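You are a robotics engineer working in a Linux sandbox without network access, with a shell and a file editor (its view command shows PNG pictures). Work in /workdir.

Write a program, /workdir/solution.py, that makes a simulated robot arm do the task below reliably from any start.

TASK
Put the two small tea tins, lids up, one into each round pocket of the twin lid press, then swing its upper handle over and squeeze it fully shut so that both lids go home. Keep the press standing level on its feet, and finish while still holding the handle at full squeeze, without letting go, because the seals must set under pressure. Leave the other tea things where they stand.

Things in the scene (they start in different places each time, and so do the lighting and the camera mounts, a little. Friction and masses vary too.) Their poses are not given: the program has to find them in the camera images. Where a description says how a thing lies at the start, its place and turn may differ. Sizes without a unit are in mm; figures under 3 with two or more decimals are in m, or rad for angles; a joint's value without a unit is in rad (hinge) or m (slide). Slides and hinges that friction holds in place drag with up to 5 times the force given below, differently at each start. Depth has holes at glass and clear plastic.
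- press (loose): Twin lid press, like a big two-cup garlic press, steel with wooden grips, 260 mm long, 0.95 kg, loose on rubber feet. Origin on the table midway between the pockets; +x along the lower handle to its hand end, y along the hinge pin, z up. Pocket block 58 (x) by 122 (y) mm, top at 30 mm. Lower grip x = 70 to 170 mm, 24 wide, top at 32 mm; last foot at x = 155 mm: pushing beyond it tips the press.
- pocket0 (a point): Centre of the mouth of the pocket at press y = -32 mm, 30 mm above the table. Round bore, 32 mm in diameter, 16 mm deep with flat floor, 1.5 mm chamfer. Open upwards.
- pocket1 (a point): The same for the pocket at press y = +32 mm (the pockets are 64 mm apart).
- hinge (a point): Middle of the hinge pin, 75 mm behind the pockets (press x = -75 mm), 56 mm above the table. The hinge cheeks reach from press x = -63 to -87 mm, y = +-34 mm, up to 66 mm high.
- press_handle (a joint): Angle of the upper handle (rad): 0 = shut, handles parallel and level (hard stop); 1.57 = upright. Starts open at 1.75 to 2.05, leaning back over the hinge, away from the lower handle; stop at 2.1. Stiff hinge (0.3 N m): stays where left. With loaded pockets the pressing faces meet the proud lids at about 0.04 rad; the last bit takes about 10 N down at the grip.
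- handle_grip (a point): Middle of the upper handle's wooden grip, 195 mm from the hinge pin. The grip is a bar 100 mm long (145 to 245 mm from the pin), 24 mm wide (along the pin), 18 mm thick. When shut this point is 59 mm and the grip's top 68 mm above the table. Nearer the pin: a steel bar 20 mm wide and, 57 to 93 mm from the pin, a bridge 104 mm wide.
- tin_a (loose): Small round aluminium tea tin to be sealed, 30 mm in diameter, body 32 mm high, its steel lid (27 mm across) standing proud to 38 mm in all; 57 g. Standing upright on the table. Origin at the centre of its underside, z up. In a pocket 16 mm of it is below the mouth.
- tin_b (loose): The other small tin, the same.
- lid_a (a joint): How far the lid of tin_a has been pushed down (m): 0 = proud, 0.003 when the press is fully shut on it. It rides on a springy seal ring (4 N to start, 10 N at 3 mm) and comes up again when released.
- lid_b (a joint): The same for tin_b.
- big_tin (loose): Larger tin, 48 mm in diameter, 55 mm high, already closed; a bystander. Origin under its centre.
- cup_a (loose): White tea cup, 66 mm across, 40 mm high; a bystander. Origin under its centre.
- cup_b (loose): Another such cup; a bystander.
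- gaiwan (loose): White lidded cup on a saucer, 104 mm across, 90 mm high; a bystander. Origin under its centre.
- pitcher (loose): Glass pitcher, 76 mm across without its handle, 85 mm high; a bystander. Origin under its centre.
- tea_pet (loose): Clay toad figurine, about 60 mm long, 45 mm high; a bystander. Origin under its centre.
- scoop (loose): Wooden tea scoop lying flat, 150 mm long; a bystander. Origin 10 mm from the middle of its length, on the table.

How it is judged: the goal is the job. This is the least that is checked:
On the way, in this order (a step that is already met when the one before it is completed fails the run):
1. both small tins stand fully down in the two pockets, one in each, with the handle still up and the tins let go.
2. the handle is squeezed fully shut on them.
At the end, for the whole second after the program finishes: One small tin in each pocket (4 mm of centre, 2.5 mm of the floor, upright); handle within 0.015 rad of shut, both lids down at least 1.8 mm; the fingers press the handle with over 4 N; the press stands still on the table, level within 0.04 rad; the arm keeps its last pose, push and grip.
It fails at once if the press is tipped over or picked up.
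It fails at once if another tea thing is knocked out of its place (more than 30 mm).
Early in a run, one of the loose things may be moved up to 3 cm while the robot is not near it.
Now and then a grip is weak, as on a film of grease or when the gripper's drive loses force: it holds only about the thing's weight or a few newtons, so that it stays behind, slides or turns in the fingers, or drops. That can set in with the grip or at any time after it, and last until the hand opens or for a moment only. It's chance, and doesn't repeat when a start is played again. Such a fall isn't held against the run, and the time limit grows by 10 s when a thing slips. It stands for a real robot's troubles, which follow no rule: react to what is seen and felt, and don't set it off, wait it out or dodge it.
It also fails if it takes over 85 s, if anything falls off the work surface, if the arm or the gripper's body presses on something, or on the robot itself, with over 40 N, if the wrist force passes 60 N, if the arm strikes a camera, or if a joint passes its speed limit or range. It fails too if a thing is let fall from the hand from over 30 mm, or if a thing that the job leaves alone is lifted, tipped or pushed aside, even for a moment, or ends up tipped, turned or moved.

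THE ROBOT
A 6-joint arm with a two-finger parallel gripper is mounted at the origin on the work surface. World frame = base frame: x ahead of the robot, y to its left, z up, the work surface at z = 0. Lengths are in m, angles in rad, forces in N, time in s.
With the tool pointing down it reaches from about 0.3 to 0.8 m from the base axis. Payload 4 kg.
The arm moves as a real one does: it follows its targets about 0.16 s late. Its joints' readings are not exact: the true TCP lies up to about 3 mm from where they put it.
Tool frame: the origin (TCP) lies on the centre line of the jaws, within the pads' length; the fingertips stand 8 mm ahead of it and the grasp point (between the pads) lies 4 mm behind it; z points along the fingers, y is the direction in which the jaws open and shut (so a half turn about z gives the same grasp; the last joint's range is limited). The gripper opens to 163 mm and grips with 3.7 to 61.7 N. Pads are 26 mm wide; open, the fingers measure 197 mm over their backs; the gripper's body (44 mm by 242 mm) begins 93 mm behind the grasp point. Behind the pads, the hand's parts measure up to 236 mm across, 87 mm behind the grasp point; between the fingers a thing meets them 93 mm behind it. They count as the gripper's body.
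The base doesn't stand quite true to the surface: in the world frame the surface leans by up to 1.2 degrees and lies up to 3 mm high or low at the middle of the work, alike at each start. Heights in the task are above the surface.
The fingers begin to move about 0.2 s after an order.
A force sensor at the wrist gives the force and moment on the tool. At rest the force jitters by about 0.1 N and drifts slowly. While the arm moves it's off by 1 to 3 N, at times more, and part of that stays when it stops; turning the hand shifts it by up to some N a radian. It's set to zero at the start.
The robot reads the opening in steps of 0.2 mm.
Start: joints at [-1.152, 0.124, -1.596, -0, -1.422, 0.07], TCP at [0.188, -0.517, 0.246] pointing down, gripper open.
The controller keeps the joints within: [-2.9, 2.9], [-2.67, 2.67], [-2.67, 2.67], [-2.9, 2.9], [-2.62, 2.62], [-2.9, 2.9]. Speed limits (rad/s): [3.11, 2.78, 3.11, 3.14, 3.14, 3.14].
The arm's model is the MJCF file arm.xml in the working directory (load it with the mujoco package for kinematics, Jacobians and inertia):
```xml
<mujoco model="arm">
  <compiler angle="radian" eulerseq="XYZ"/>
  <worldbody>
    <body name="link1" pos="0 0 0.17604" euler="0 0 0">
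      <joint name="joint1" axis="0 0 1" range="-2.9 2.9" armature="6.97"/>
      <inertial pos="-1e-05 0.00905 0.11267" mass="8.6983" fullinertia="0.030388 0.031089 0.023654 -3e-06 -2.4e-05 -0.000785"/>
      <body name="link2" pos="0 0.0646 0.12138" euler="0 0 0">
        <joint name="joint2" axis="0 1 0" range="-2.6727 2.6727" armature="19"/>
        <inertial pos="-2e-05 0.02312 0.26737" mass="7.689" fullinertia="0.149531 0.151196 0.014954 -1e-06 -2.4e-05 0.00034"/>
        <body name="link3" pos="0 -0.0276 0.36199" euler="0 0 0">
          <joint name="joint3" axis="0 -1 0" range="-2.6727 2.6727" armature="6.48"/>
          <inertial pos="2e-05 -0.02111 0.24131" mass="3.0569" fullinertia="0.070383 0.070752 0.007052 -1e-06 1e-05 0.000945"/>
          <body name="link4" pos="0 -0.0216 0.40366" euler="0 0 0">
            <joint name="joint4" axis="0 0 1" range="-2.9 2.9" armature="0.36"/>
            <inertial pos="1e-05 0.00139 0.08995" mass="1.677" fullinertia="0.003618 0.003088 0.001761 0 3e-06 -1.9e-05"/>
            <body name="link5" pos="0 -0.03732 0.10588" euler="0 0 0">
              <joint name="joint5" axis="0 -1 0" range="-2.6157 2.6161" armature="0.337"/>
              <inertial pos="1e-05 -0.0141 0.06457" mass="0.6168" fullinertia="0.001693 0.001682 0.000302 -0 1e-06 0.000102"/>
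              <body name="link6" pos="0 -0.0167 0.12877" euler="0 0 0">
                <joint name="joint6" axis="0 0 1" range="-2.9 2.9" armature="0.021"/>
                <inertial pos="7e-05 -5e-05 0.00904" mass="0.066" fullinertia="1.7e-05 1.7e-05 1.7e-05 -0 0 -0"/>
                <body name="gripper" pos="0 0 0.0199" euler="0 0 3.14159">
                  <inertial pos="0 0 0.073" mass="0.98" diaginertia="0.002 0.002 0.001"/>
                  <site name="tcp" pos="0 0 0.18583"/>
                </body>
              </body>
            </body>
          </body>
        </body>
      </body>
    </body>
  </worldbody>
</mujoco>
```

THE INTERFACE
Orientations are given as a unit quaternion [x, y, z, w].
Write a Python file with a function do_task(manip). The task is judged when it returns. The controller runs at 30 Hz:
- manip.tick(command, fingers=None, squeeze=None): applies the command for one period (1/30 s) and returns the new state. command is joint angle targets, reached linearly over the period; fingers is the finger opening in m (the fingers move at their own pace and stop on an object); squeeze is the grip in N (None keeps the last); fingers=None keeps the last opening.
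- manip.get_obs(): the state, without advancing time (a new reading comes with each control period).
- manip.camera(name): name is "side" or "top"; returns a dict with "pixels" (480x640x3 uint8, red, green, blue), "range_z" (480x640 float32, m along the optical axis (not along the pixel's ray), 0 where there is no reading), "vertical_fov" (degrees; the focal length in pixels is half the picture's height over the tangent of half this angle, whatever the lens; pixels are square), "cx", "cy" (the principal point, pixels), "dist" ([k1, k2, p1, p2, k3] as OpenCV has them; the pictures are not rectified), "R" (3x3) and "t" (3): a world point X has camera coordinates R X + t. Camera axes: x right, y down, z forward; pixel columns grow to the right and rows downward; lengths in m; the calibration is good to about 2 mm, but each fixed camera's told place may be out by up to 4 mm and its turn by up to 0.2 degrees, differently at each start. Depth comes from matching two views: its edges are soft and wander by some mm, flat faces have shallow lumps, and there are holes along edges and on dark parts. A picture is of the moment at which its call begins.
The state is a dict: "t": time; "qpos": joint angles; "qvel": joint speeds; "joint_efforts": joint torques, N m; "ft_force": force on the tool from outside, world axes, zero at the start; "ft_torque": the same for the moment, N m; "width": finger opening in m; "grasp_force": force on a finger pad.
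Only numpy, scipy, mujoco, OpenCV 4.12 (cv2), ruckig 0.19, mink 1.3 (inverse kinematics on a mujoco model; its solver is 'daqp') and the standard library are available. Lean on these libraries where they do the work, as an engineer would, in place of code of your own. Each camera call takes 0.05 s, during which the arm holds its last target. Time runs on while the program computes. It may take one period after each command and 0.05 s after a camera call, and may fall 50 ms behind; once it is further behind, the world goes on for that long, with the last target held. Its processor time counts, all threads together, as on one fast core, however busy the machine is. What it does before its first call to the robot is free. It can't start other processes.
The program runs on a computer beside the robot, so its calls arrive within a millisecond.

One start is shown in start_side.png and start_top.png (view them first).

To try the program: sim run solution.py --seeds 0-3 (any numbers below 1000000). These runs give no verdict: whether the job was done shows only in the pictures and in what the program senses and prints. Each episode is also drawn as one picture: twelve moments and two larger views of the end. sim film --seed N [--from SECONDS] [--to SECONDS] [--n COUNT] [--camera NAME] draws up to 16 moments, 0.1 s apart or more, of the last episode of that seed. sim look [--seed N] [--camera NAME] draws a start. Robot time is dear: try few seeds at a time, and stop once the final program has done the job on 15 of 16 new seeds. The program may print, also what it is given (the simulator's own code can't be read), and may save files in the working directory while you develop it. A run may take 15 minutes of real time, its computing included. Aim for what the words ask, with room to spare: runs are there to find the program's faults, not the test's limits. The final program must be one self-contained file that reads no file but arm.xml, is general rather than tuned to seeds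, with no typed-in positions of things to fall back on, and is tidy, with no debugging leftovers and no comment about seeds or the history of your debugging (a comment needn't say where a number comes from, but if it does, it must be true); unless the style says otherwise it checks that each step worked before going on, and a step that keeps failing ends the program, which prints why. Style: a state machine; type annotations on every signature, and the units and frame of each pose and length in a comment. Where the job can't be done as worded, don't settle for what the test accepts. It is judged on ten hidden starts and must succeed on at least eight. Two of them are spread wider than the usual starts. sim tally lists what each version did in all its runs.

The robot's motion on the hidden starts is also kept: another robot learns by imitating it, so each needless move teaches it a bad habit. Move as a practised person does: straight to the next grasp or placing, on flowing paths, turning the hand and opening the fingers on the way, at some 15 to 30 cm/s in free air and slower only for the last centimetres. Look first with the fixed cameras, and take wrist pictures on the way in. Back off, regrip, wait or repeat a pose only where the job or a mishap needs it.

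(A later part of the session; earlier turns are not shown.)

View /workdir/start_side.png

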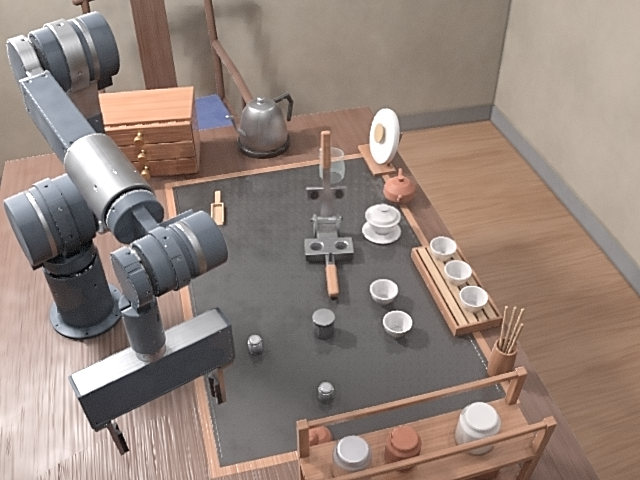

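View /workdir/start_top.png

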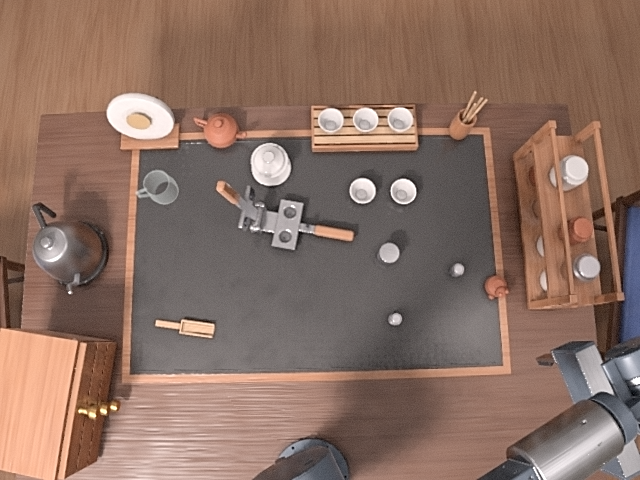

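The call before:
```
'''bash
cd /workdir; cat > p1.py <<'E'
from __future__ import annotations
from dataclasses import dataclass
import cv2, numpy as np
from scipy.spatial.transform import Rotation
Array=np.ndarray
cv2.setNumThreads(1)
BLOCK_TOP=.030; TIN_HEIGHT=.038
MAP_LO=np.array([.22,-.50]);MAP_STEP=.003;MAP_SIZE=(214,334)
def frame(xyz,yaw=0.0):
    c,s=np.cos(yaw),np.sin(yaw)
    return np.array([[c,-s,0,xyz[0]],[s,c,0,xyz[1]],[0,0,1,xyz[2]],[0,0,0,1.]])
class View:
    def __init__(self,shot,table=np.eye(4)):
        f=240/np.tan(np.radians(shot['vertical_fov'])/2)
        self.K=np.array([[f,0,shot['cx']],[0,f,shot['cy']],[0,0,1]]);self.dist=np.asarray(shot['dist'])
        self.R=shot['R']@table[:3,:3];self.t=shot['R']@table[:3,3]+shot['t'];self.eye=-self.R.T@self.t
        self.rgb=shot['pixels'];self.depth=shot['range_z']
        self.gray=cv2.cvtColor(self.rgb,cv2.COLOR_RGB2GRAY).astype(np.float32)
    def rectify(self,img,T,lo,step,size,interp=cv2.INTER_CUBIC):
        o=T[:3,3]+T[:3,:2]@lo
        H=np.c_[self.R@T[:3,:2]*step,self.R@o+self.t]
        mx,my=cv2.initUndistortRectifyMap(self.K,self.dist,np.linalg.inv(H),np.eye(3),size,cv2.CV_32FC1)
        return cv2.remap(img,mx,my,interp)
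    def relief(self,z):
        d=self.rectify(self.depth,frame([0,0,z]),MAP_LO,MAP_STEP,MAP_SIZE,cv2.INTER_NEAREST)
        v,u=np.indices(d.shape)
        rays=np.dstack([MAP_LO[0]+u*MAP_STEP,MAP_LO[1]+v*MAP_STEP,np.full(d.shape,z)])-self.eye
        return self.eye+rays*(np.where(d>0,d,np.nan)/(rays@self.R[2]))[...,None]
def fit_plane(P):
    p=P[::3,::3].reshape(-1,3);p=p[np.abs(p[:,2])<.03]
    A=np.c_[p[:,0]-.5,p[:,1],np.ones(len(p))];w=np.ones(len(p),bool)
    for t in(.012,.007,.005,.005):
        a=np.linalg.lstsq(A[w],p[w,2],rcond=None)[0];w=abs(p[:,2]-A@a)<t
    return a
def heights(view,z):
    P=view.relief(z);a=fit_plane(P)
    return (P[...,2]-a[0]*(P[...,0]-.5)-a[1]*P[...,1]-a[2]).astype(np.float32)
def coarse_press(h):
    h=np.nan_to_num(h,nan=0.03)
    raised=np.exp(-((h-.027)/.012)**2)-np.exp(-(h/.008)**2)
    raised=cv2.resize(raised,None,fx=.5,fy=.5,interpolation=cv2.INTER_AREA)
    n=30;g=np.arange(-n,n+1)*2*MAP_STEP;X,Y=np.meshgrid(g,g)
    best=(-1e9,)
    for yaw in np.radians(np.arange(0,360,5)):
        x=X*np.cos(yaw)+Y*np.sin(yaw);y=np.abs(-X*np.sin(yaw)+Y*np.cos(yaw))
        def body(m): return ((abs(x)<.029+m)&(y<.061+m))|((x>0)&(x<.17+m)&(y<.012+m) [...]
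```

View /workdir/pics/z.png

```text
0 (1.5657145977020264, array([ 0.4795, -0.0305]), np.float64(4.101523742186674)) 0.02806854248046875 0.10905313491821289
   top0 [ 0.4815 -0.0336] -2.2366 [0.0013] [0.9818 0.8611 0.0003] 0.011
   top1 [ 0.4815 -0.0336] -2.2362 [0.0013] [0.9816 0.8442 0.0003] 0.006
   side0 [ 0.4747 -0.0347] -2.2345 [0.0016] [0.8952 0.753  0.0003] 0.005
   side1 [ 0.4749 -0.0344] -2.2342 [0.0018] [0.8946 0.6947 0.0004] 0.005
  tin [ 0.439 -0.44 ] [28.0469  0.0352  0.0153  0.6748]
  tin [ 0.568 -0.413] [142.2737   0.0299   0.0041   0.0336]
        top0 [ 0.5696 -0.4154] [-0.0006] [0.8426 0.4433 0.0007]
        top1 [ 0.5699 -0.4154] [-0.0007] [0.8409 0.4559 0.0007]
        side0 [ 0.5638 -0.4141] [-0.0007] [0.9376 0.7291 0.0004]
  tin [ 0.859 -0.413] [38.4527  0.0193  0.0007  0.6826]
  tin [ 0.514 -0.299] [149.2524   0.0303   0.0036   0.02  ]
        top0 [ 0.5167 -0.3002] [-0.0001] [0.8598 0.415  0.0008]
        top1 [ 0.517 -0.3  ] [0.0001] [0.8539 0.4819 0.0007]
        side0 [ 0.5116 -0.2986] [-0.0002] [0.9529 0.6324 0.0005]
  tin [ 0.859 -0.284] [39.1473  0.0309  0.022   0.5111]
  tin [ 0.754 -0.206] [86.7428  0.0236  0.0111  0.0626]
        top0 [ 0.7514 -0.204 ] [0.0007] [0.3731 0.2017 0.0006]
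        top1 [ 0.7511 -0.2041] [0.001] [0.3814 0.211  0.0006]
        side0 [ 0.7467 -0.208 ] [0.0008] [0.472  0.3177 0.0004]
  tin [ 0.508 -0.182] [64.7751  0.0488  0.03    0.0299]
  tin [ 0.538 -0.182] [85.323   0.0427  0.0255  0.0263]
        top0 [ 0.5339 -0.1832] [0.002] [0.4125 0.2701 0.0005]
        top1 [ 0.534  -0.1833] [0.0018] [0.4088 0.2416 0.0006]
        side0 [ 0.5264 -0.1763] [0.] [0.5615 0.2684 0.0008]
  tin [ 0.385 -0.152] [50.8316  0.0254  0.0108  0.5774]
  tin [ 0.403 -0.131] [49.5217  0.0271  0.0124  0.5925]
  tin [ 0.421 -0.107] [50.1307  0.0236  0.0093  0.5908]
  tin [ 0.508 -0.08 ] [83.5667  0.0178  0.0083  0.0295]
        top0 [ 0.5076 -0.0799] [-0.0006] [0.5704 0.2757 0.0009]
        top1 [ 0.5079 -0.0797] [-0.0004] [0.571  0.3052 0.0008]
        side0 [ 0.5022 -0.0873] [-0.0013] [0.3526 0.2039 0.0007]
  tin [ 0.448 -0.074] [73.2246  0.028   0.0098  0.0319]
        top0 [ 0.4501 -0.074 ] [-0.0006] [0.4504 0.2124 0.0007]
        top1 [ 0.4454 -0.0752] [-0.0005] [0.4692 0.2025 0.001 ]
        side0 [ 0.4622 -0.0804] [0.0003] [0.2851 0.1932 0.001 ]
  tin [ 0.784 -0.062] [91.3809  0.0207  0.0089  0.0724]
        top0 [ 0.7787 -0.0592] [0.0008] [0.407  0.2575 0.0006]
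        top1 [ 0.7788 -0.0594] [0.0009] [0.415  0.2655 0.0006]
        side0 [ 0.776  -0.0646] [0.0006] [0.5095 0.2928 0.0005]
  tin [ 0.529 -0.05 ] [103.5628   0.0201   0.0093   0.0241]
        top0 [ 0.532  -0.0495] [-0.001] [0.6804 0.3273 0.0008]
        top1 [ 0.532  -0.0494] [-0.001] [0.6844 0.3331 0.0008]
        side0 [ 0.5214 -0.0559] [0.0005] [0.6837 0.3042 0.0008]
  tin [ 0.43  -0.017] [87.9396  0.0233  0.0121  0.031 ]
        top0 [ 0.4294 -0.017 ] [-0.001] [0.6751 0.3362 0.0008]
        top1 [ 0.4294 -0.017 ] [-0.001] [0.6618 0.3296 0.0008]
        side0 [ 0.4203 -0.0187] [0.0009] [0.3652 0.2601 0.0008]
  tin [0.553 0.007] [61.7817  0.0464  0.0173  0.0332]
  tin [0.454 0.013] [83.849   0.0242  0.0114  0.0306]
        top0 [0.4523 0.0127] [-0.0012] [0.6435 0.3295 0.0008]
        top1 [0.4524 0.0127] [-0.0012] [0.6335 0.3585 0.0007]
        side0 [ 0.4509 -0.0007] [-0.] [0.432  0.2524 0.0008]
  tin [0.604 0.037] [48.2111  0.0562  0.028   0.0344]
  tin [0.508 0.043] [58.8249  0.05    0.0258  0.0348]
  tin [0.547 0.046] [49.3725  0.0905  0.0658  0.0371]
  tin [0.553 0.073] [30.2213  0.1232  0.072   0.0541]
  tin [0.586 0.085] [17.3304  0.1254  0.065   0.1777]
  tin [0.754 0.091] [48.3391  0.0386  0.0279  0.0855]
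        top0 [0.7538 0.0903] [-0.0011] [0.2784 0.1668 0.0008]
        top1 [0.7514 0.0901] [-0.0011] [0.2888 0.1171 0.0009]
        side0 [0.7686 0.0764] [0.0002] [0.1803 0.1198 0.0009]
  tin [0.535 0.094] [50.8845  0.0825  0.0257  0.0413]
  tin [0.748 0.115] [21.5387  0.0681  0.0569  0.0888]
  tin [0.805 0.133] [50.792   0.0634  0.0459  0.0871]
  tin [0.646 0.142] [20.2328  0.1397  0.0459  0.6977]
  tin [0.775 0.175] [51.6898  0.068   0.046   0.0868]
  tin [0.859 0.199] [40.2471  0.0438  0.027   0.7834]
  tin [0.859 0.244] [22.813   0.0411  0.0173  0.8227]
  tin [0.679 0.265] [35.8476  0.02    0.0082  0.0361]
        top0 [0.6841 0.267 ] [0.0006] [0.2458 0.218  0.0006]
        top1 [0.684 0.267] [0.0007] [0.2623 0.2182 0.0006]
        side0 [0.6934 0.2514] [0.] [0.0834 0.0926 0.0007]
  tin [0.658 0.289] [44.0988  0.02    0.007   0.0314]
        top0 [0.66   0.2926] [0.0003] [0.3398 0.2442 0.0006]
        top1 [0.6601 0.2923] [0.0005] [0.311  0.2496 0.0007]
        side0 [0.6544 0.288 ] [0.0012] [0.2214 0.1422 0.0008]
  tin [0.721 0.292] [42.8792  0.0196  0.009   0.0322]
        top0 [0.7195 0.2948] [0.0007] [0.3938 0.2405 0.0007]
        top1 [0.7194 0.2943] [0.0004] [0.4149 0.2127 0.0007]
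        side0 [0.7072 0.2933] [-0.0012] [0.279  0.1295 0.001 ]
  tin [0.652 0.337] [47.822   0.0133  0.0033  0.0323]
        top0 [0.6541 0.3335] [-0.0006] [0.5834 0.3284 0.0008]
        top1 [0.6541 0.3336] [-0.0006] [0.5788 0.3726 0.0007]
        side0 [0.6659 0.3209] [0.0006] [0.2268 0.1062 0.001 ]
  tin [0.325 0.487] [34.2797  0.0347  0.0209  0.7074]
  tin [0.226 0.499] [43.3278  0.0259  0.0161  0.8015]
1 (1.5139565467834473, array([0.6055, 0.2395]), np.float64(5.497787143782138)) 0.018404483795166016 0.10547566413879395
   top0 [0.6095 0.2414] -0.8103 [0.0012] [0.979  0.9156 0.0002] 0.008
   top1 [0.6095 0.2414] -0.8095 [0.0011] [0.9795 0.9153 0.0002] 0.006
   side0 [0.6128 0.2303] -0.8157 [0.0012] [0.9631 0.8334 0.0003] 0.005
   side1 [0.6128 0.2302] -0.816 [0.0012] [0.9639 0.8383 0.0003] 0.005
  tin [ 0.442 -0.425] [30.9058  0.0329  0.0169  0.8458]
  tin [ 0.451 -0.392] [43.5193  0.0267  0.0132  0.7423]
  tin [ 0.859 -0.392] [19.5273  0.0318  0.017   0.9155]
  tin [ 0.514 -0.353] [128.458    0.0263   0.0025   0.031 ]
        top0 [ 0.5143 -0.3519] [0.0018] [0.8834 0.6662 0.0005]
        top1 [ 0.5143 -0.3521] [0.0017] [0.8838 0.6556 0.0005]
        side0 [ 0.5168 -0.363 ] [-0.0008] [0.756  0.4742 0.0007]
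  tin [ 0.502 -0.227] [70.6845  0.0535  0.0298  0.019 ]
  tin [ 0.592 -0.215] [128.0285   0.0339   0.0096   0.0311]
        top0 [ 0.5928 -0.2185] [0.0002] [0.8722 0.5604 0.0005]
        top1 [ 0.5929 -0.2186] [0.] [0.8779 0.5461 0.0005]
        side0 [ 0.5934 -0.2279] [-0.0009] [0.6291 0.3408 0.0008]
  tin [ 0.499 -0.2  ] [62.314   0.0496  0.0321  0.0197]
  tin [ 0.694 -0.197] [99.6391  0.0183  0.0088  0.0634]
        top0 [ 0.6927 -0.1961] [-0.] [0.5204 0.2576 0.0008]
        top1 [ 0.6927 -0.1962] [-0.0001] [0.524  0.2944 0.0007]
        side0 [ 0.6939 -0.2049] [-0.0001] [0.195  0.1319 0.0009]
  tin [ 0.766 -0.068] [98.8901  0.0184  0.0063  0.0667]
        top0 [ 0.7655 -0.0679] [0.] [0.4724 0.1957 0.0009]
        top1 [ 0.7657 -0.0679] [-0.] [0.4809 0.2019 0.0008]
        side0 [ 0.7755 -0.0732] [0.0003] [0.2136 0.0864 0.001 ]
  tin [0.694 0.004] [42.5667  0.0643  0.041   0.091 ]
  tin [0.7   0.043] [17.1464  0.0854  0.0761  0.069 ]
  tin [0.706 0.079] [69.6737  0.0554  0.0388  0.0553]
  tin [0.712 0.13 ] [53.1425  0.0212  0.0116  0.6057]
  tin [0.697 0.145] [48.6546  0.0236  0.0117  0.6132]
  tin [0.859 0.175] [53.1544  0.0284  0.015   0.6628]
  tin [0.658 0.187] [58.679   0.0246  0.0115  0.3455]
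  tin [0.586 0.193] [82.3773  0.0256  0.0119  0.0195]
        top0 [0.5841 0.1906] [-0.0013] [0.6031 0.2933 0.0008]
        top1 [0.5853 0.1907] [-0.0008] [0.5931 0.3316 0.0007]
        side0 [0.5866 0.1769] [0.0003] [0.1703 0.2413 0.0006]
  tin [0.64  0.202] [60.9669  0.021   0.0093  0.019 ]
        top0 [0.643  0.2016] [-0.0008] [0.5093 0.1825 0.0011]
        top1 [0.6432 0.2014] [-0.0006] [0.5284 0.1989 0.001 ]
        side0 [0.6279 0.1941] [-0.0014] [0.3135 0.259  0.0006]
  tin [0.859 0.214] [20.7995  0.0549  0.0449  0.9432]
  tin [0.559 0.217] [80.7135  0.0201  0.0107  0.0198]
        top0 [0.5597 0.2184] [-0.0005] [0.5748 0.2803 0.0008]
        top1 [0.5593 0.2188] [-0.0007] [0.5704 0.29   0.0008]
        side0 [0.5667 0.2025] [-0.0002] [0.3414 0.2017 0.0008]
  tin [0.859 0.256] [43.5309  0.0395  0.0215  0.6552]
  tin [0.655 0.259] [83.7882  0.0253  0.0124  0.0186]
        top0 [0.6573 0.2603] [-0.001] [0.619  0.31   0.0008]
        top1 [0.6575 0.2599] [-0.001] [0.6189 0.2632 0.0009]
        side0 [0.648 0.252] [-0.0008] [0.4143 0.266  0.0007]
  tin [0.631 0.289] [85.8312  0.0257  0.0099  0.0174]
        top0 [0.6318 0.2882] [-0.0008] [0.6676 0.3178 0.0008]
        top1 [0.6318 0.2883] [-0.0008] [0.6676 0.3255 0.0008]
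        side0 [0.643 0.271] [0.0011] [0.1721 0.1398 0.0006]
  tin [0.529 0.322] [73.8461  0.0828  0.0445  0.0119]
  tin [0.739 0.331] [35.0483  0.0176  0.007   0.0347]
        top0 [0.7364 0.3365] [0.0001] [0.3845 0.2955 0.0006]
        top1 [0.7362 0.3364] [0.] [0.3728 0.2889 0.0006]
        side0 [0.7385 0.3314] [0.0003] [0.1493 0.1197 0.0006]
  tin [0.583 0.373] [82.357   0.1037  0.0814  0.0153]
  tin [0.556 0.442] [50.9611  0.1562  0.0525  0.547 ]
2 (1.425361156463623, array([0.5275, 0.1375]), np.float64(4.4505895925855405)) 0.015393733978271484 0.10731005668640137
   top0 [0.5344 0.1376] -1.8637 [0.0013] [0.9626 0.806  0.0003] 0.004
   top1 [0.5344 0.1375] -1.8636 [0.0012] [0.9626 0.8141 0.0003] 0.004
   side0 [0.5332 0.1426] -1.8465 [0.0015] [0.9177 0.7985 0.0004] 0.004
   side1 [0.5332 0.1426] -1.8469 [0.0015] [0.9179 0.7916 0.0004] 0.006
  tin [ 0.4   -0.455] [29.5947  0.0274  0.0118  0.738 ]
  tin [ 0.412 -0.425] [46.1068  0.0248  0.0155  0.7656]
  tin [ 0.859 -0.41 ] [28.5971  0.0173  0.0048  0.691 ]
  tin [ 0.547 -0.377] [136.8275   0.0245   0.002    0.0311]
        top0 [ 0.55   -0.3785] [0.0011] [0.8235 0.5972 0.0005]
        top1 [ 0.5499 -0.3784] [0.0011] [0.8285 0.5871 0.0006]
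        side0 [ 0.55   -0.3729] [-0.0006] [0.9056 0.7396 0.0003]
  tin [ 0.637 -0.323] [142.2007   0.035    0.0057   0.0206]
        top0 [ 0.6382 -0.3246] [0.0001] [0.9362 0.6186 0.0005]
        top1 [ 0.6382 -0.3247] [0.0001] [0.9356 0.6039 0.0005]
        side0 [ 0.6371 -0.3184] [-0.0005] [0.9577 0.727  0.0004]
  tin [ 0.565 -0.182] [80.1447  0.0497  0.023   0.039 ]
  tin [ 0.538 -0.176] [56.9304  0.0478  0.0284  0.0414]
  tin [ 0.784 -0.083] [71.8408  0.0242  0.013   0.054 ]
        top0 [ 0.7796 -0.0813] [0.0015] [0.3601 0.1802 0.0007]
        top1 [ 0.7802 -0.0807] [0.0007] [0.362  0.2074 0.0007]
        side0 [ 0.7812 -0.0823] [0.0012] [0.3686 0.2029 0.0006]
  tin [ 0.487 -0.011] [38.3423  0.0287  0.0092  0.7093]
  tin [0.502 0.037] [34.1007  0.0246  0.0108  0.7521]
  tin [0.577 0.103] [69.6529  0.0267  0.0119  0.0402]
        top0 [0.5762 0.1048] [-0.0005] [0.6318 0.3237 0.0008]
        top1 [0.5765 0.1051] [-0.0003] [0.611  0.3273 0.0008]
        side0 [0.5742 0.1024] [-0.0007] [0.6475 0.2878 0.0009]
  tin [0.742 0.109] [18.593   0.068   0.0555  0.0332]
  tin [0.481 0.133] [71.9176  0.0214  0.0101  0.043 ]
        top0 [0.4792 0.1332] [-0.0009] [0.6338 0.269  0.0009]
        top1 [0.4787 0.133 ] [-0.0011] [0.6375 0.329  0.0008]
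        side0 [0.4754 0.1305] [-0.001] [0.5222 0.3016 0.0008]
  tin [0.586 0.139] [89.3457  0.0202  0.0101  0.0362]
        top0 [0.5867 0.1383] [-0.] [0.672  0.2872 0.0009]
        top1 [0.5872 0.1395] [-0.0011] [0.6614 0.3531 0.0008]
        side0 [0.5837 0.1375] [-0.0002] [0.6695 0.3876 0.0007]
  tin [0.742 0.145] [58.1841  0.0442  0.0315  0.0548]
        top0 [0.7434 0.1419] [0.0017] [0.3392 0.1927 0.0007]
        top1 [0.7433 0.1419] [0.0016] [0.3337 0.1941 0.0007]
        side0 [0.737  0.1477] [0.0008] [0.256  0.0971 0.001 ]
  tin [0.778 0.148] [55.6742  0.0496  0.039   0.0534]
  tin [0.49  0.169] [74.6242  0.0192  0.0082  0.0398]
        top0 [0.4895 0.1689] [-0.001] [0.6496 0.3341 0.0008]
        top1 [0.4898 0.168 ] [-0.001] [0.6703 0.326  0.0008]
        side0 [0.4891 0.1663] [-0.0009] [0.6075 0.2854 0.0009]
  tin [0.859 0.199] [41.8961  0.0426  0.0191  0.8258]
  tin [0.586 0.205] [56.3382  0.0535  0.0272  0.0478]
  tin [0.85  0.214] [42.4034  0.0458  0.0267  0.6822]
  tin [0.532 0.22 ] [51.5051  0.0498  0.0206  0.0434]
  tin [0.568 0.235] [32.4157  0.0964  0.0704  0.0422]
  tin [0.859 0.238] [40.9998  0.0402  0.0181  0.8022]
  tin [0.628 0.253] [48.5476  0.066   0.0238  0.0458]
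  tin [0.547 0.28 ] [36.4514  0.0654  0.0392  0.0557]
  tin [0.601 0.31 ] [39.2242  0.1626  0.0996  0.5693]
  tin [0.706 0.322] [42.9075  0.02    0.0082  0.0152]
        top0 [0.7014 0.3227] [0.0015] [0.3531 0.2802 0.0006]
        top1 [0.7014 0.3231] [0.0013] [0.3591 0.277  0.0006]
        side0 [0.6937 0.3224] [-0.0021] [0.2785 0.173  0.0008]
  tin [0.628 0.364] [28.7493  0.2139  0.0784  0.6321]
  tin [0.325 0.493] [27.2464  0.0536  0.0308  0.7318]
  tin [0.22  0.499] [39.7807  0.0307  0.016   0.771 ]
3 (1.5162972211837769, array([0.4435, 0.1555]), np.float64(4.799655442984406)) 0.014924287796020508 0.10561633110046387
   top0 [0.4393 0.153 ] -1.4803 [0.001] [0.9691 0.7646 0.0004] 0.004
   top1 [0.4393 0.153 ] -1.4804 [0.001] [0.9685 0.7504 0.0004] 0.004
   side0 [0.44   0.1499] -1.4783 [0.0009] [0.8701 0.5686 0.0006] 0.004
   side1 [0.44   0.1501] -1.4797 [0.0011] [0.8688 0.5563 0.0006] 0.004
  tin [ 0.367 -0.482] [19.8365  0.0321  0.0108  0.7427]
  tin [ 0.859 -0.413] [25.1029  0.0252  0.0036  0.7477]
  tin [ 0.442 -0.41 ] [138.022    0.0341   0.008    0.0309]
        top0 [ 0.4413 -0.4077] [0.0016] [0.8472 0.6109 0.0004]
        top1 [ 0.4413 -0.4078] [0.0017] [0.8502 0.6125 0.0004]
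        side0 [ 0.4426 -0.4093] [-0.0003] [0.909  0.7587 0.0004]
  tin [ 0.571 -0.356] [139.8768   0.0329   0.0059   0.0314]
        top0 [ 0.5709 -0.3574] [0.0012] [0.8852 0.5418 0.0006]
        top1 [ 0.5709 -0.3574] [0.0012] [0.8869 0.5317 0.0007]
        side0 [ 0.5714 -0.3576] [-0.0003] [0.9386 0.7499 0.0004]
  tin [ 0.844 -0.284] [48.4604  0.0258  0.0167  0.489 ]
  tin [ 0.553 -0.191] [75.763   0.0341  0.0222  0.0539]
        top0 [ 0.5497 -0.1904] [0.0016] [0.3682 0.1877 0.0007]
        top1 [ 0.5497 -0.1908] [0.0015] [0.3788 0.2345 0.0005]
        side0 [ 0.546 -0.184] [0.0009] [0.5611 0.3339 0.0006]
  tin [ 0.76  -0.182] [88.7787  0.0196  0.0092  0.0866]
        top0 [ 0.7571 -0.1792] [0.0005] [0.4017 0.254  0.0005]
        top1 [ 0.7571 -0.179 ] [0.0005] [0.402  0.2513 0.0005]
        side0 [ 0.7568 -0.1825] [0.0009] [0.3677 0.1654 0.0007]
  tin [ 0.733 -0.095] [82.0657  0.0182  0.0078  0.085 ]
        top0 [ 0.7304 -0.0941] [0.0013] [0.4157 0.2741 0.0006]
        top1 [ 0.7302 -0.0947] [0.0012] [0.4168 0.3078 0.0005]
        side0 [ 0.7295 -0.0946] [0.0009] [0.4392 0.2287 0.0007]
  tin [0.451 0.001] [41.2925  0.0226  0.0084  0.5259]
  tin [0.448 0.04 ] [27.5956  0.0218  0.0102  0.5702]
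  tin [0.76  0.073] [44.5184  0.0524  0.0369  0.097 ]
  tin [0.442 0.1  ] [57.7244  0.025   0.0108  0.0603]
        top0 [0.4434 0.1012] [-0.0008] [0.4724 0.2319 0.001 ]
        top1 [0.4435 0.1011] [-0.0008] [0.4639 0.2369 0.001 ]
        side0 [0.4398 0.0936] [-0.0009] [0.318  0.1508 0.0009]
  tin [0.388 0.13 ] [71.3997  0.0196  0.0083  0.0551]
< truncated lines 248-339 >
...] [0.437  0.1582 0.0011]
  tin [0.541 0.208] [75.2309  0.0192  0.0077  0.0566]
        top0 [0.5405 0.2072] [-0.0002] [0.6609 0.3087 0.0009]
        top1 [0.5403 0.2077] [-0.0008] [0.6599 0.2954 0.0009]
        side0 [0.5401 0.2052] [-0.0006] [0.5029 0.3361 0.0006]
  tin [0.844 0.214] [35.7225  0.0456  0.0338  0.6393]
  tin [0.64  0.235] [61.1565  0.0489  0.0255  0.0605]
  tin [0.859 0.247] [16.0952  0.0342  0.0192  0.8448]
  tin [0.589 0.259] [43.2365  0.0452  0.0256  0.0584]
  tin [0.628 0.268] [22.8925  0.0943  0.0627  0.084 ]
  tin [0.607 0.319] [34.0725  0.0631  0.0441  0.0636]
  tin [0.73  0.334] [37.7527  0.0195  0.0077  0.015 ]
        top0 [0.7259 0.3351] [0.0007] [0.3444 0.2848 0.0006]
        top1 [0.7257 0.3346] [0.0004] [0.3496 0.2475 0.0007]
        side0 [0.7185 0.3357] [-0.0019] [0.283  0.2033 0.0007]
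  tin [0.664 0.346] [26.3425  0.1168  0.0834  0.3658]
  tin [0.712 0.409] [43.2918  0.2036  0.0583  0.6158]
  tin [0.319 0.487] [27.5599  0.053   0.0255  0.8152]
  tin [0.22  0.499] [34.2222  0.0255  0.0124  0.843 ]
  tin [0.268 0.499] [18.0655  0.0561  0.0288  0.9165]
5 (1.5266783237457275, array([0.5995, 0.1735]), np.float64(4.537856055185257)) 0.012508153915405273 0.1053304672241211
   top0 [0.6021 0.1727] -1.7171 [0.0008] [0.9825 0.815  0.0003] 0.005
   top1 [0.6022 0.1727] -1.7164 [0.0008] [0.9824 0.8012 0.0003] 0.004
   side0 [0.6019 0.1776] -1.7221 [0.0017] [0.7728 0.5914 0.0005] 0.004
   side1 [0.602  0.1773] -1.7203 [0.0016] [0.778  0.5789 0.0005] 0.004
  tin [ 0.442 -0.452] [16.9488  0.0377  0.0206  0.8556]
  tin [ 0.859 -0.404] [23.2413  0.0362  0.0186  0.7836]
  tin [ 0.61  -0.365] [139.7937   0.0266   0.0007   0.0148]
        top0 [ 0.6101 -0.3652] [0.0017] [0.8372 0.5598 0.0005]
        top1 [ 0.61  -0.365] [0.0017] [0.8348 0.5439 0.0005]
        side0 [ 0.6149 -0.364 ] [-0.0008] [0.9053 0.6418 0.0005]
  tin [ 0.718 -0.251] [94.6246  0.0208  0.0094  0.0353]
        top0 [ 0.7162 -0.2484] [0.0011] [0.4374 0.2867 0.0005]
        top1 [ 0.7162 -0.2484] [0.0011] [0.4323 0.2915 0.0005]
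        side0 [ 0.7172 -0.2423] [0.0013] [0.4746 0.3151 0.0005]
  tin [ 0.343 -0.245] [125.1739   0.03     0.0019   0.0145]
        top0 [ 0.3421 -0.2452] [0.0005] [0.9172 0.6277 0.0005]
        top1 [ 0.342  -0.2454] [0.0004] [0.9213 0.5664 0.0006]
        side0 [ 0.3434 -0.2424] [-0.0004] [0.8508 0.5467 0.0006]
  tin [ 0.733 -0.233] [94.2831  0.0245  0.0119  0.0337]
        top0 [ 0.7301 -0.231 ] [0.0012] [0.4051 0.264  0.0006]
        top1 [ 0.73   -0.2309] [0.0013] [0.403  0.2804 0.0005]
        side0 [ 0.7314 -0.2349] [-0.0001] [0.3463 0.1408 0.001 ]
  tin [ 0.508 -0.215] [70.9329  0.0516  0.0327  0.0484]
  tin [ 0.784 -0.101] [100.5824   0.0214   0.0129   0.0362]
        top0 [ 0.7826 -0.1023] [0.0007] [0.352  0.1573 0.0006]
        top1 [ 0.7826 -0.102 ] [0.0009] [0.35   0.1569 0.0007]
        side0 [ 0.7846 -0.0986] [-0.0006] [0.4596 0.1624 0.0011]
  tin [0.577 0.022] [58.3686  0.0217  0.0047  0.5321]
  tin [0.58  0.052] [47.0237  0.0288  0.0122  0.5274]
  tin [0.583 0.07 ] [47.4126  0.0282  0.0145  0.5241]
  tin [0.589 0.106] [66.5321  0.0271  0.013   0.1607]
        top0 [0.5876 0.1034] [-0.0001] [0.4998 0.2334 0.0009]
        top1 [0.5876 0.103 ] [0.0003] [0.4983 0.2837 0.0008]
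        side0 [0.5902 0.1074] [-0.0004] [0.4594 0.2485 0.0008]
  tin [0.781 0.112] [51.6249  0.0485  0.0361  0.0494]
  tin [0.649 0.148] [87.4679  0.0232  0.0137  0.0468]
        top0 [0.6471 0.1478] [0.0001] [0.5759 0.2723 0.0009]
        top1 [0.647  0.1481] [-0.] [0.5827 0.3394 0.0007]
        side0 [0.6458 0.1431] [-0.0002] [0.484  0.2933 0.0008]
  tin [0.802 0.148] [54.7121  0.0549  0.0398  0.0495]
  tin [0.547 0.16 ] [71.5633  0.0212  0.0107  0.047 ]
        top0 [0.5487 0.1613] [-0.0004] [0.5927 0.2599 0.001 ]
        top1 [0.5488 0.1614] [-0.0005] [0.5916 0.2742 0.0009]
        side0 [0.5472 0.1568] [-0.0007] [0.5126 0.3421 0.0006]
  tin [0.859 0.16 ] [22.6548  0.0274  0.005   0.5761]
  tin [0.79  0.175] [50.7599  0.0609  0.0431  0.0461]
  tin [0.652 0.184] [80.8551  0.0191  0.0103  0.0539]
        top0 [0.6521 0.1819] [-0.0009] [0.6038 0.2827 0.0008]
        top1 [0.6526 0.1816] [-0.0005] [0.6042 0.296  0.0008]
        side0 [0.651  0.1804] [-0.0001] [0.6015 0.3675 0.0007]
  tin [0.76  0.184] [59.4312  0.0607  0.0419  0.0412]
  tin [0.553 0.199] [70.1502  0.0202  0.0105  0.0487]
        top0 [0.5532 0.198 ] [-0.0012] [0.6021 0.3426 0.0008]
        top1 [0.5537 0.198 ] [-0.0012] [0.6156 0.2413 0.001 ]
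        side0 [0.5545 0.1959] [-0.0004] [0.4875 0.342  0.0008]
  tin [0.859 0.241] [34.7959  0.0423  0.0248  0.7022]
  tin [0.646 0.247] [19.3899  0.0494  0.0276  0.059 ]
  tin [0.592 0.256] [62.9795  0.0523  0.0337  0.0477]
  tin [0.619 0.256] [37.9382  0.0698  0.0518  0.0789]
  tin [0.595 0.301] [28.9104  0.0498  0.0332  0.0571]
  tin [0.715 0.316] [40.1336  0.0184  0.0097  0.0403]
        top0 [0.7148 0.3171] [-0.0007] [0.3763 0.1741 0.001 ]
        top1 [0.7152 0.3189] [-0.0006] [0.3862 0.2174 0.0008]
        side0 [0.708  0.3186] [0.0001] [0.3166 0.3182 0.0003]
  tin [0.673 0.379] [61.5237  0.146   0.1035  0.2333]
  tin [0.253 0.499] [17.7551  0.0342  0.0124  1.0489]
6 (1.5266765356063843, array([ 0.6055, -0.0185]), np.float64(4.276056667386108)) 0.011650800704956055 0.1078789234161377
   top0 [ 0.6097 -0.0212] -2.0298 [0.0012] [0.9718 0.8842 0.0003] 0.015
   top1 [ 0.6097 -0.0213] -2.0286 [0.0012] [0.972  0.8904 0.0002] 0.011
   side0 [ 0.6139 -0.0177] -2.0311 [0.0017] [0.9225 0.6868 0.0004] 0.008
   side1 [ 0.6138 -0.0178] -2.0304 [0.0017] [0.9203 0.7    0.0004] 0.004
  tin [ 0.439 -0.428] [28.3389  0.0292  0.0155  0.797 ]
  tin [ 0.415 -0.425] [27.4333  0.0316  0.0151  0.7305]
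  tin [ 0.859 -0.425] [45.5019  0.0314  0.0058  0.5476]
  tin [ 0.571 -0.389] [125.5319   0.0301   0.009    0.0372]
        top0 [ 0.5715 -0.3885] [0.0004] [0.8974 0.6204 0.0005]
        top1 [ 0.5716 -0.3885] [0.0003] [0.8912 0.597  0.0006]
        side0 [ 0.5736 -0.3837] [-0.0003] [0.8859 0.5292 0.0006]
  tin [ 0.436 -0.32 ] [123.9517   0.0332   0.0059   0.0429]
        top0 [ 0.4364 -0.3204] [0.0014] [0.8956 0.625  0.0005]
        top1 [ 0.4363 -0.3207] [0.0014] [0.8999 0.7024 0.0004]
        side0 [ 0.4408 -0.3154] [-0.001] [0.8693 0.6293 0.0005]
  tin [ 0.751 -0.218] [75.3775  0.0182  0.0099  0.0832]
        top0 [ 0.7511 -0.2188] [-0.0009] [0.473  0.1948 0.001 ]
        top1 [ 0.7507 -0.2185] [-0.0009] [0.482 0.199 0.001]
        side0 [ 0.7499 -0.2123] [0.0006] [0.2982 0.1036 0.0009]
  tin [ 0.538 -0.161] [40.1186  0.0237  0.0058  0.56  ]
  tin [ 0.469 -0.158] [70.8046  0.045   0.0263  0.0607]
        top0 [ 0.4672 -0.1602] [0.0013] [0.3575 0.2193 0.0006]
        top1 [ 0.4674 -0.16  ] [0.0013] [0.3464 0.2418 0.0005]
        side0 [ 0.4629 -0.1627] [0.0004] [0.2959 0.1978 0.0005]
  tin [ 0.55  -0.137] [38.929   0.0284  0.012   0.5904]
  tin [ 0.763 -0.104] [71.9978  0.0221  0.0117  0.0874]
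        top0 [ 0.7598 -0.1027] [0.0009] [0.4599 0.2555 0.0007]
        top1 [ 0.7601 -0.1037] [0.001] [0.4473 0.2877 0.0007]
        side0 [ 0.7636 -0.0947] [0.0006] [0.2919 0.0963 0.001 ]
  tin [ 0.583 -0.071] [58.0857  0.0214  0.0084  0.0664]
        top0 [ 0.584  -0.0707] [0.0003] [0.5073 0.305  0.0008]
        top1 [ 0.5845 -0.072 ] [-0.0006] [0.5078 0.3462 0.0007]
        side0 [ 0.5911 -0.0727] [-0.0013] [0.5247 0.313  0.0008]
  tin [ 0.646 -0.062] [72.9164  0.0198  0.0081  0.0597]
        top0 [ 0.6446 -0.0606] [-0.0012] [0.6717 0.3595 0.0007]
        top1 [ 0.6451 -0.0601] [-0.0008] [0.6734 0.291  0.0009]
        side0 [ 0.6481 -0.066 ] [-0.0014] [0.4783 0.2338 0.0008]
  tin [ 0.841 -0.035] [54.7546  0.0252  0.0169  0.4909]
  tin [ 0.658 -0.026] [86.556   0.0246  0.0111  0.0597]
        top0 [ 0.6618 -0.0256] [-0.0008] [0.5747 0.3218 0.0008]
        top1 [ 0.6618 -0.026 ] [-0.0009] [0.5752 0.2838 0.0009]
        side0 [ 0.6633 -0.0293] [0.0011] [0.5503 0.2338 0.0009]
  tin [ 0.556 -0.017] [81.2483  0.0253  0.0114  0.06  ]
        top0 [ 0.5538 -0.0157] [-0.001] [0.6342 0.3272 0.0007]
        top1 [ 0.5537 -0.016 ] [-0.0011] [0.6292 0.276  0.0009]
        side0 [ 0.5583 -0.0194] [-0.0003] [0.576  0.28   0.0008]
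  tin [0.571 0.019] [80.692   0.023   0.0103  0.0606]
        top0 [0.5702 0.018 ] [-0.0005] [0.6317 0.2651 0.001 ]
        top1 [0.5713 0.0181] [-0.0008] [0.6349 0.2391 0.001 ]
        side0 [0.577  0.0153] [-0.0005] [0.6216 0.3948 0.0006]
  tin [0.673 0.034] [51.3814  0.0558  0.0289  0.0665]
  tin [0.646 0.052] [28.4152  0.0567  0.0475  0.0789]
  tin [0.622 0.058] [55.171   0.0416  0.0242  0.0709]
        top0 [0.6234 0.0595] [-0.001] [0.5062 0.3469 0.0007]
        top1 [0.6235 0.0594] [-0.001] [0.5056 0.3406 0.0007]
        side0 [0.6125 0.061 ] [-0.0008] [0.2101 0.2374 0.0006]
  tin [0.661 0.07 ] [32.5237  0.0874  0.0636  0.1009]
  tin [0.805 0.07 ] [45.7343  0.0725  0.0455  0.0938]
  tin [0.754 0.082] [21.2604  0.0692  0.0604  0.0819]
  tin [0.691 0.088] [20.1072  0.1295  0.0864  0.1078]
  tin [0.817 0.097] [44.7937  0.0671  0.0487  0.0963]
  tin [0.667 0.1  ] [26.9483  0.0969  0.0752  0.1008]
  tin [0.793 0.103] [23.187   0.0851  0.0758  0.089 ]
  tin [0.646 0.118] [34.5012  0.0613  0.0316  0.0868]
  tin [0.796 0.133] [43.5643  0.0537  0.0386  0.1044]
  tin [0.859 0.154] [16.5169  0.0174  0.0046  0.7486]
  tin [0.763 0.187] [44.0821  0.1382  0.0514  0.6799]
  tin [0.859 0.193] [39.6428  0.0457  0.0264  0.8335]
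  tin [0.859 0.244] [15.2123  0.0494  0.0218  0.9858]
  tin [0.679 0.259] [39.4017  0.02    0.0064  0.0122]
        top0 [0.6785 0.2606] [-0.0003] [0.3708 0.2639 0.0007]
        top1 [0.6788 0.2606] [-0.0005] [0.3845 0.2752 0.0006]
        side0 [0.6793 0.2589] [0.] [0.079  0.0138 0.    ]
  tin [0.649 0.277] [35.7239  0.02    0.0084  0.0134]
        top0 [0.6504 0.2807] [0.0007] [0.2853 0.2773 0.0005]
        top1 [0.6508 0.2795] [0.0012] [0.2927 0.2894 0.0005]
        side0 [0.6545 0.2748] [0.0001] [0.3041 0.2581 0.0004]
  tin [0.715 0.301] [36.5167  0.02    0.0087  0.0116]
        top0 [0.7122 0.3012] [0.0007] [0.2731 0.2244 0.0005]
        top1 [0.7124 0.3006] [0.0007] [0.2865 0.188  0.0006]
        side0 [0.7319 0.2846] [-0.0004] [0.1446 0.1333 0.0006]
  tin [0.634 0.319] [46.8845  0.0142  0.0043  0.0098]
        top0 [0.6358 0.3156] [-0.0005] [0.5582 0.4533 0.0006]
        top1 [0.6358 0.3157] [-0.0006] [0.5607 0.4485 0.0006]
        side0 [0.6288 0.3153] [0.0005] [0.4278 0.2551 0.0007]
  tin [0.682 0.325] [35.2447  0.02    0.0065  0.0133]
        top0 [0.6847 0.3238] [0.0009] [0.2578 0.1739 0.0007]
        top1 [0.6793 0.3206] [0.0007] [0.2663 0.2036 0.0007]
        side0 [0.6689 0.3252] [0.] [0.2047 0.1172 0.0008]
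  tin [0.316 0.487] [25.1942  0.0549  0.0289  0.8446]
  tin [0.235 0.496] [25.0273  0.0485  0.0285  0.8858]
  tin [0.22  0.499] [25.3681  0.0492  0.0246  0.8856]
7 (1.529971957206726, array([0.5755, 0.1795]), np.float64(4.276056667386108)) 0.011433601379394531 0.10446286201477051
   top0 [0.5763 0.1803] -2.0128 [0.001] [0.9719 0.8983 0.0002] 0.004
   top1 [0.5763 0.1803] -2.0135 [0.001] [0.9723 0.9249 0.0002] 0.004
   side0 [0.574  0.1846] -2.0121 [0.0012] [0.8632 0.7223 0.0004] 0.005
   side1 [0.574  0.1845] -2.0143 [0.0012] [0.8586 0.7005 0.0004] 0.004
  tin [ 0.421 -0.491] [31.6404  0.0279  0.0181  0.697 ]
  tin [ 0.457 -0.485] [35.1495  0.0313  0.0192  0.8632]
  tin [ 0.859 -0.413] [17.2186  0.0414  0.013   0.8077]
  tin [ 0.466 -0.368] [136.1522   0.035    0.0066   0.0222]
        top0 [ 0.4687 -0.3693] [-0.0007] [0.858  0.5208 0.0006]
        top1 [ 0.4685 -0.3693] [-0.0006] [0.8542 0.4845 0.0007]
        side0 [ 0.4657 -0.3635] [-0.0006] [0.9148 0.7571 0.0004]
  tin [ 0.385 -0.296] [138.5374   0.0296   0.0042   0.023 ]
        top0 [ 0.3871 -0.2945] [0.0012] [0.9326 0.6744 0.0005]
        top1 [ 0.3871 -0.2945] [0.0012] [0.9342 0.6758 0.0005]
        side0 [ 0.3863 -0.2905] [-0.0005] [0.7977 0.6205 0.0005]
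  tin [ 0.511 -0.218] [60.6191  0.0524  0.0301  0.0274]
  tin [ 0.706 -0.218] [86.5787  0.0182  0.0083  0.0495]
        top0 [ 0.7038 -0.218 ] [0.0014] [0.386  0.2098 0.0006]
        top1 [ 0.7046 -0.219 ] [0.0011] [0.376  0.1697 0.0007]
        side0 [ 0.7004 -0.2168] [0.0016] [0.4039 0.2555 0.0006]
  tin [ 0.538 -0.215] [74.4263  0.0498  0.0318  0.0275]
  tin [ 0.73  -0.143] [84.8783  0.0158  0.0078  0.0609]
        top0 [ 0.7255 -0.1381] [0.0003] [0.4205 0.1749 0.001 ]
        top1 [ 0.7259 -0.1395] [0.0005] [0.4265 0.177  0.0009]
        side0 [ 0.7259 -0.141 ] [0.0013] [0.3902 0.1937 0.0007]
  tin [0.508 0.04 ] [44.0316  0.0298  0.0096  0.569 ]
  tin [0.778 0.07 ] [47.9913  0.0471  0.0357  0.0733]
  tin [0.79 0.1 ] [45.7592  0.0556  0.0377  0.0731]
  tin [0.553 0.133] [45.0094  0.0215  0.0112  0.0337]
        top0 [0.5524 0.1322] [-0.0002] [0.434  0.2027 0.001 ]
        top1 [0.5538 0.1333] [-0.0003] [0.4218 0.1336 0.0013]
        side0 [0.5538 0.1327] [-0.001] [0.3778 0.175  0.001 ]
  tin [0.754 0.136] [44.6587  0.0495  0.0413  0.0771]
  tin [0.613 0.142] [68.9949  0.0242  0.011   0.0294]
        top0 [0.6135 0.1401] [-0.0011] [0.5662 0.2966 0.0008]
        top1 [0.613  0.1405] [-0.0013] [0.5395 0.3205 0.0007]
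        side0 [0.6095 0.1376] [-0.0011] [0.4755 0.2779 0.0008]
  tin [0.859 0.154] [15.5249  0.0177  0.0061  0.6184]
  tin [0.628 0.175] [71.3995  0.0236  0.0124  0.0305]
        top0 [0.628 0.176] [-0.0008] [0.6158 0.3232 0.0008]
        top1 [0.6283 0.1749] [-0.0009] [0.6126 0.3331 0.0008]
        side0 [0.6246 0.1722] [-0.0008] [0.5565 0.3893 0.0006]
  tin [0.523 0.184] [77.2271  0.0263  0.0142  0.0296]
        top0 [0.5209 0.1833] [-0.0011] [0.6049 0.3703 0.0007]
        top1 [0.5213 0.1835] [-0.0007] [0.6173 0.2779 0.0009]
        side0 [0.5175 0.1795] [-0.0015] [0.4863 0.2784 0.0008]
  tin [0.859 0.211] [31.1713  0.0524  0.0373  0.6719]
  tin [0.538 0.217] [71.3679  0.0266  0.0116  0.0301]
        top0 [0.537  0.2168] [-0.0007] [0.5806 0.2618 0.0009]
        top1 [0.5374 0.2179] [-0.0012] [0.5834 0.3237 0.0008]
        side0 [0.5354 0.2143] [-0.0008] [0.5312 0.3923 0.0007]
  tin [0.637 0.241] [46.5353  0.0559  0.028   0.0395]
  tin [0.859 0.247] [20.3527  0.0407  0.0185  0.9002]
  tin [0.589 0.265] [40.0978  0.0504  0.0223  0.0308]
  tin [0.625 0.277] [25.636   0.1017  0.0771  0.0301]
  tin [0.685 0.283] [42.6824  0.0661  0.0395  0.0393]
  tin [0.685 0.331] [21.3295  0.1167  0.1018  0.2509]
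  tin [0.637 0.361] [38.1056  0.0195  0.0107  0.0128]
        top0 [0.6361 0.359 ] [-0.0008] [0.3793 0.2505 0.0008]
        top1 [0.6362 0.3587] [-0.0007] [0.3793 0.2368 0.0008]
        side0 [0.6319 0.3571] [0.0002] [0.1799 0.1433 0.0007]
  tin [0.709 0.394] [24.294   0.2289  0.0647  0.5968]
  tin [0.661 0.412] [52.0853  0.0168  0.005   0.0128]
        top0 [0.658  0.4104] [-0.0006] [0.4445 0.262  0.0009]
        top1 [0.6585 0.41  ] [-0.0003] [0.4456 0.2307 0.001 ]
        side0 [0.6655 0.407 ] [0.0007] [0.2163 0.2    0.0004]
  tin [0.316 0.49 ] [26.85    0.0497  0.0318  0.7488]
  tin [0.22  0.499] [19.7589  0.0463  0.0243  0.9026]
  tin [0.259 0.499] [15.0408  0.0577  0.0273  0.8225]
```

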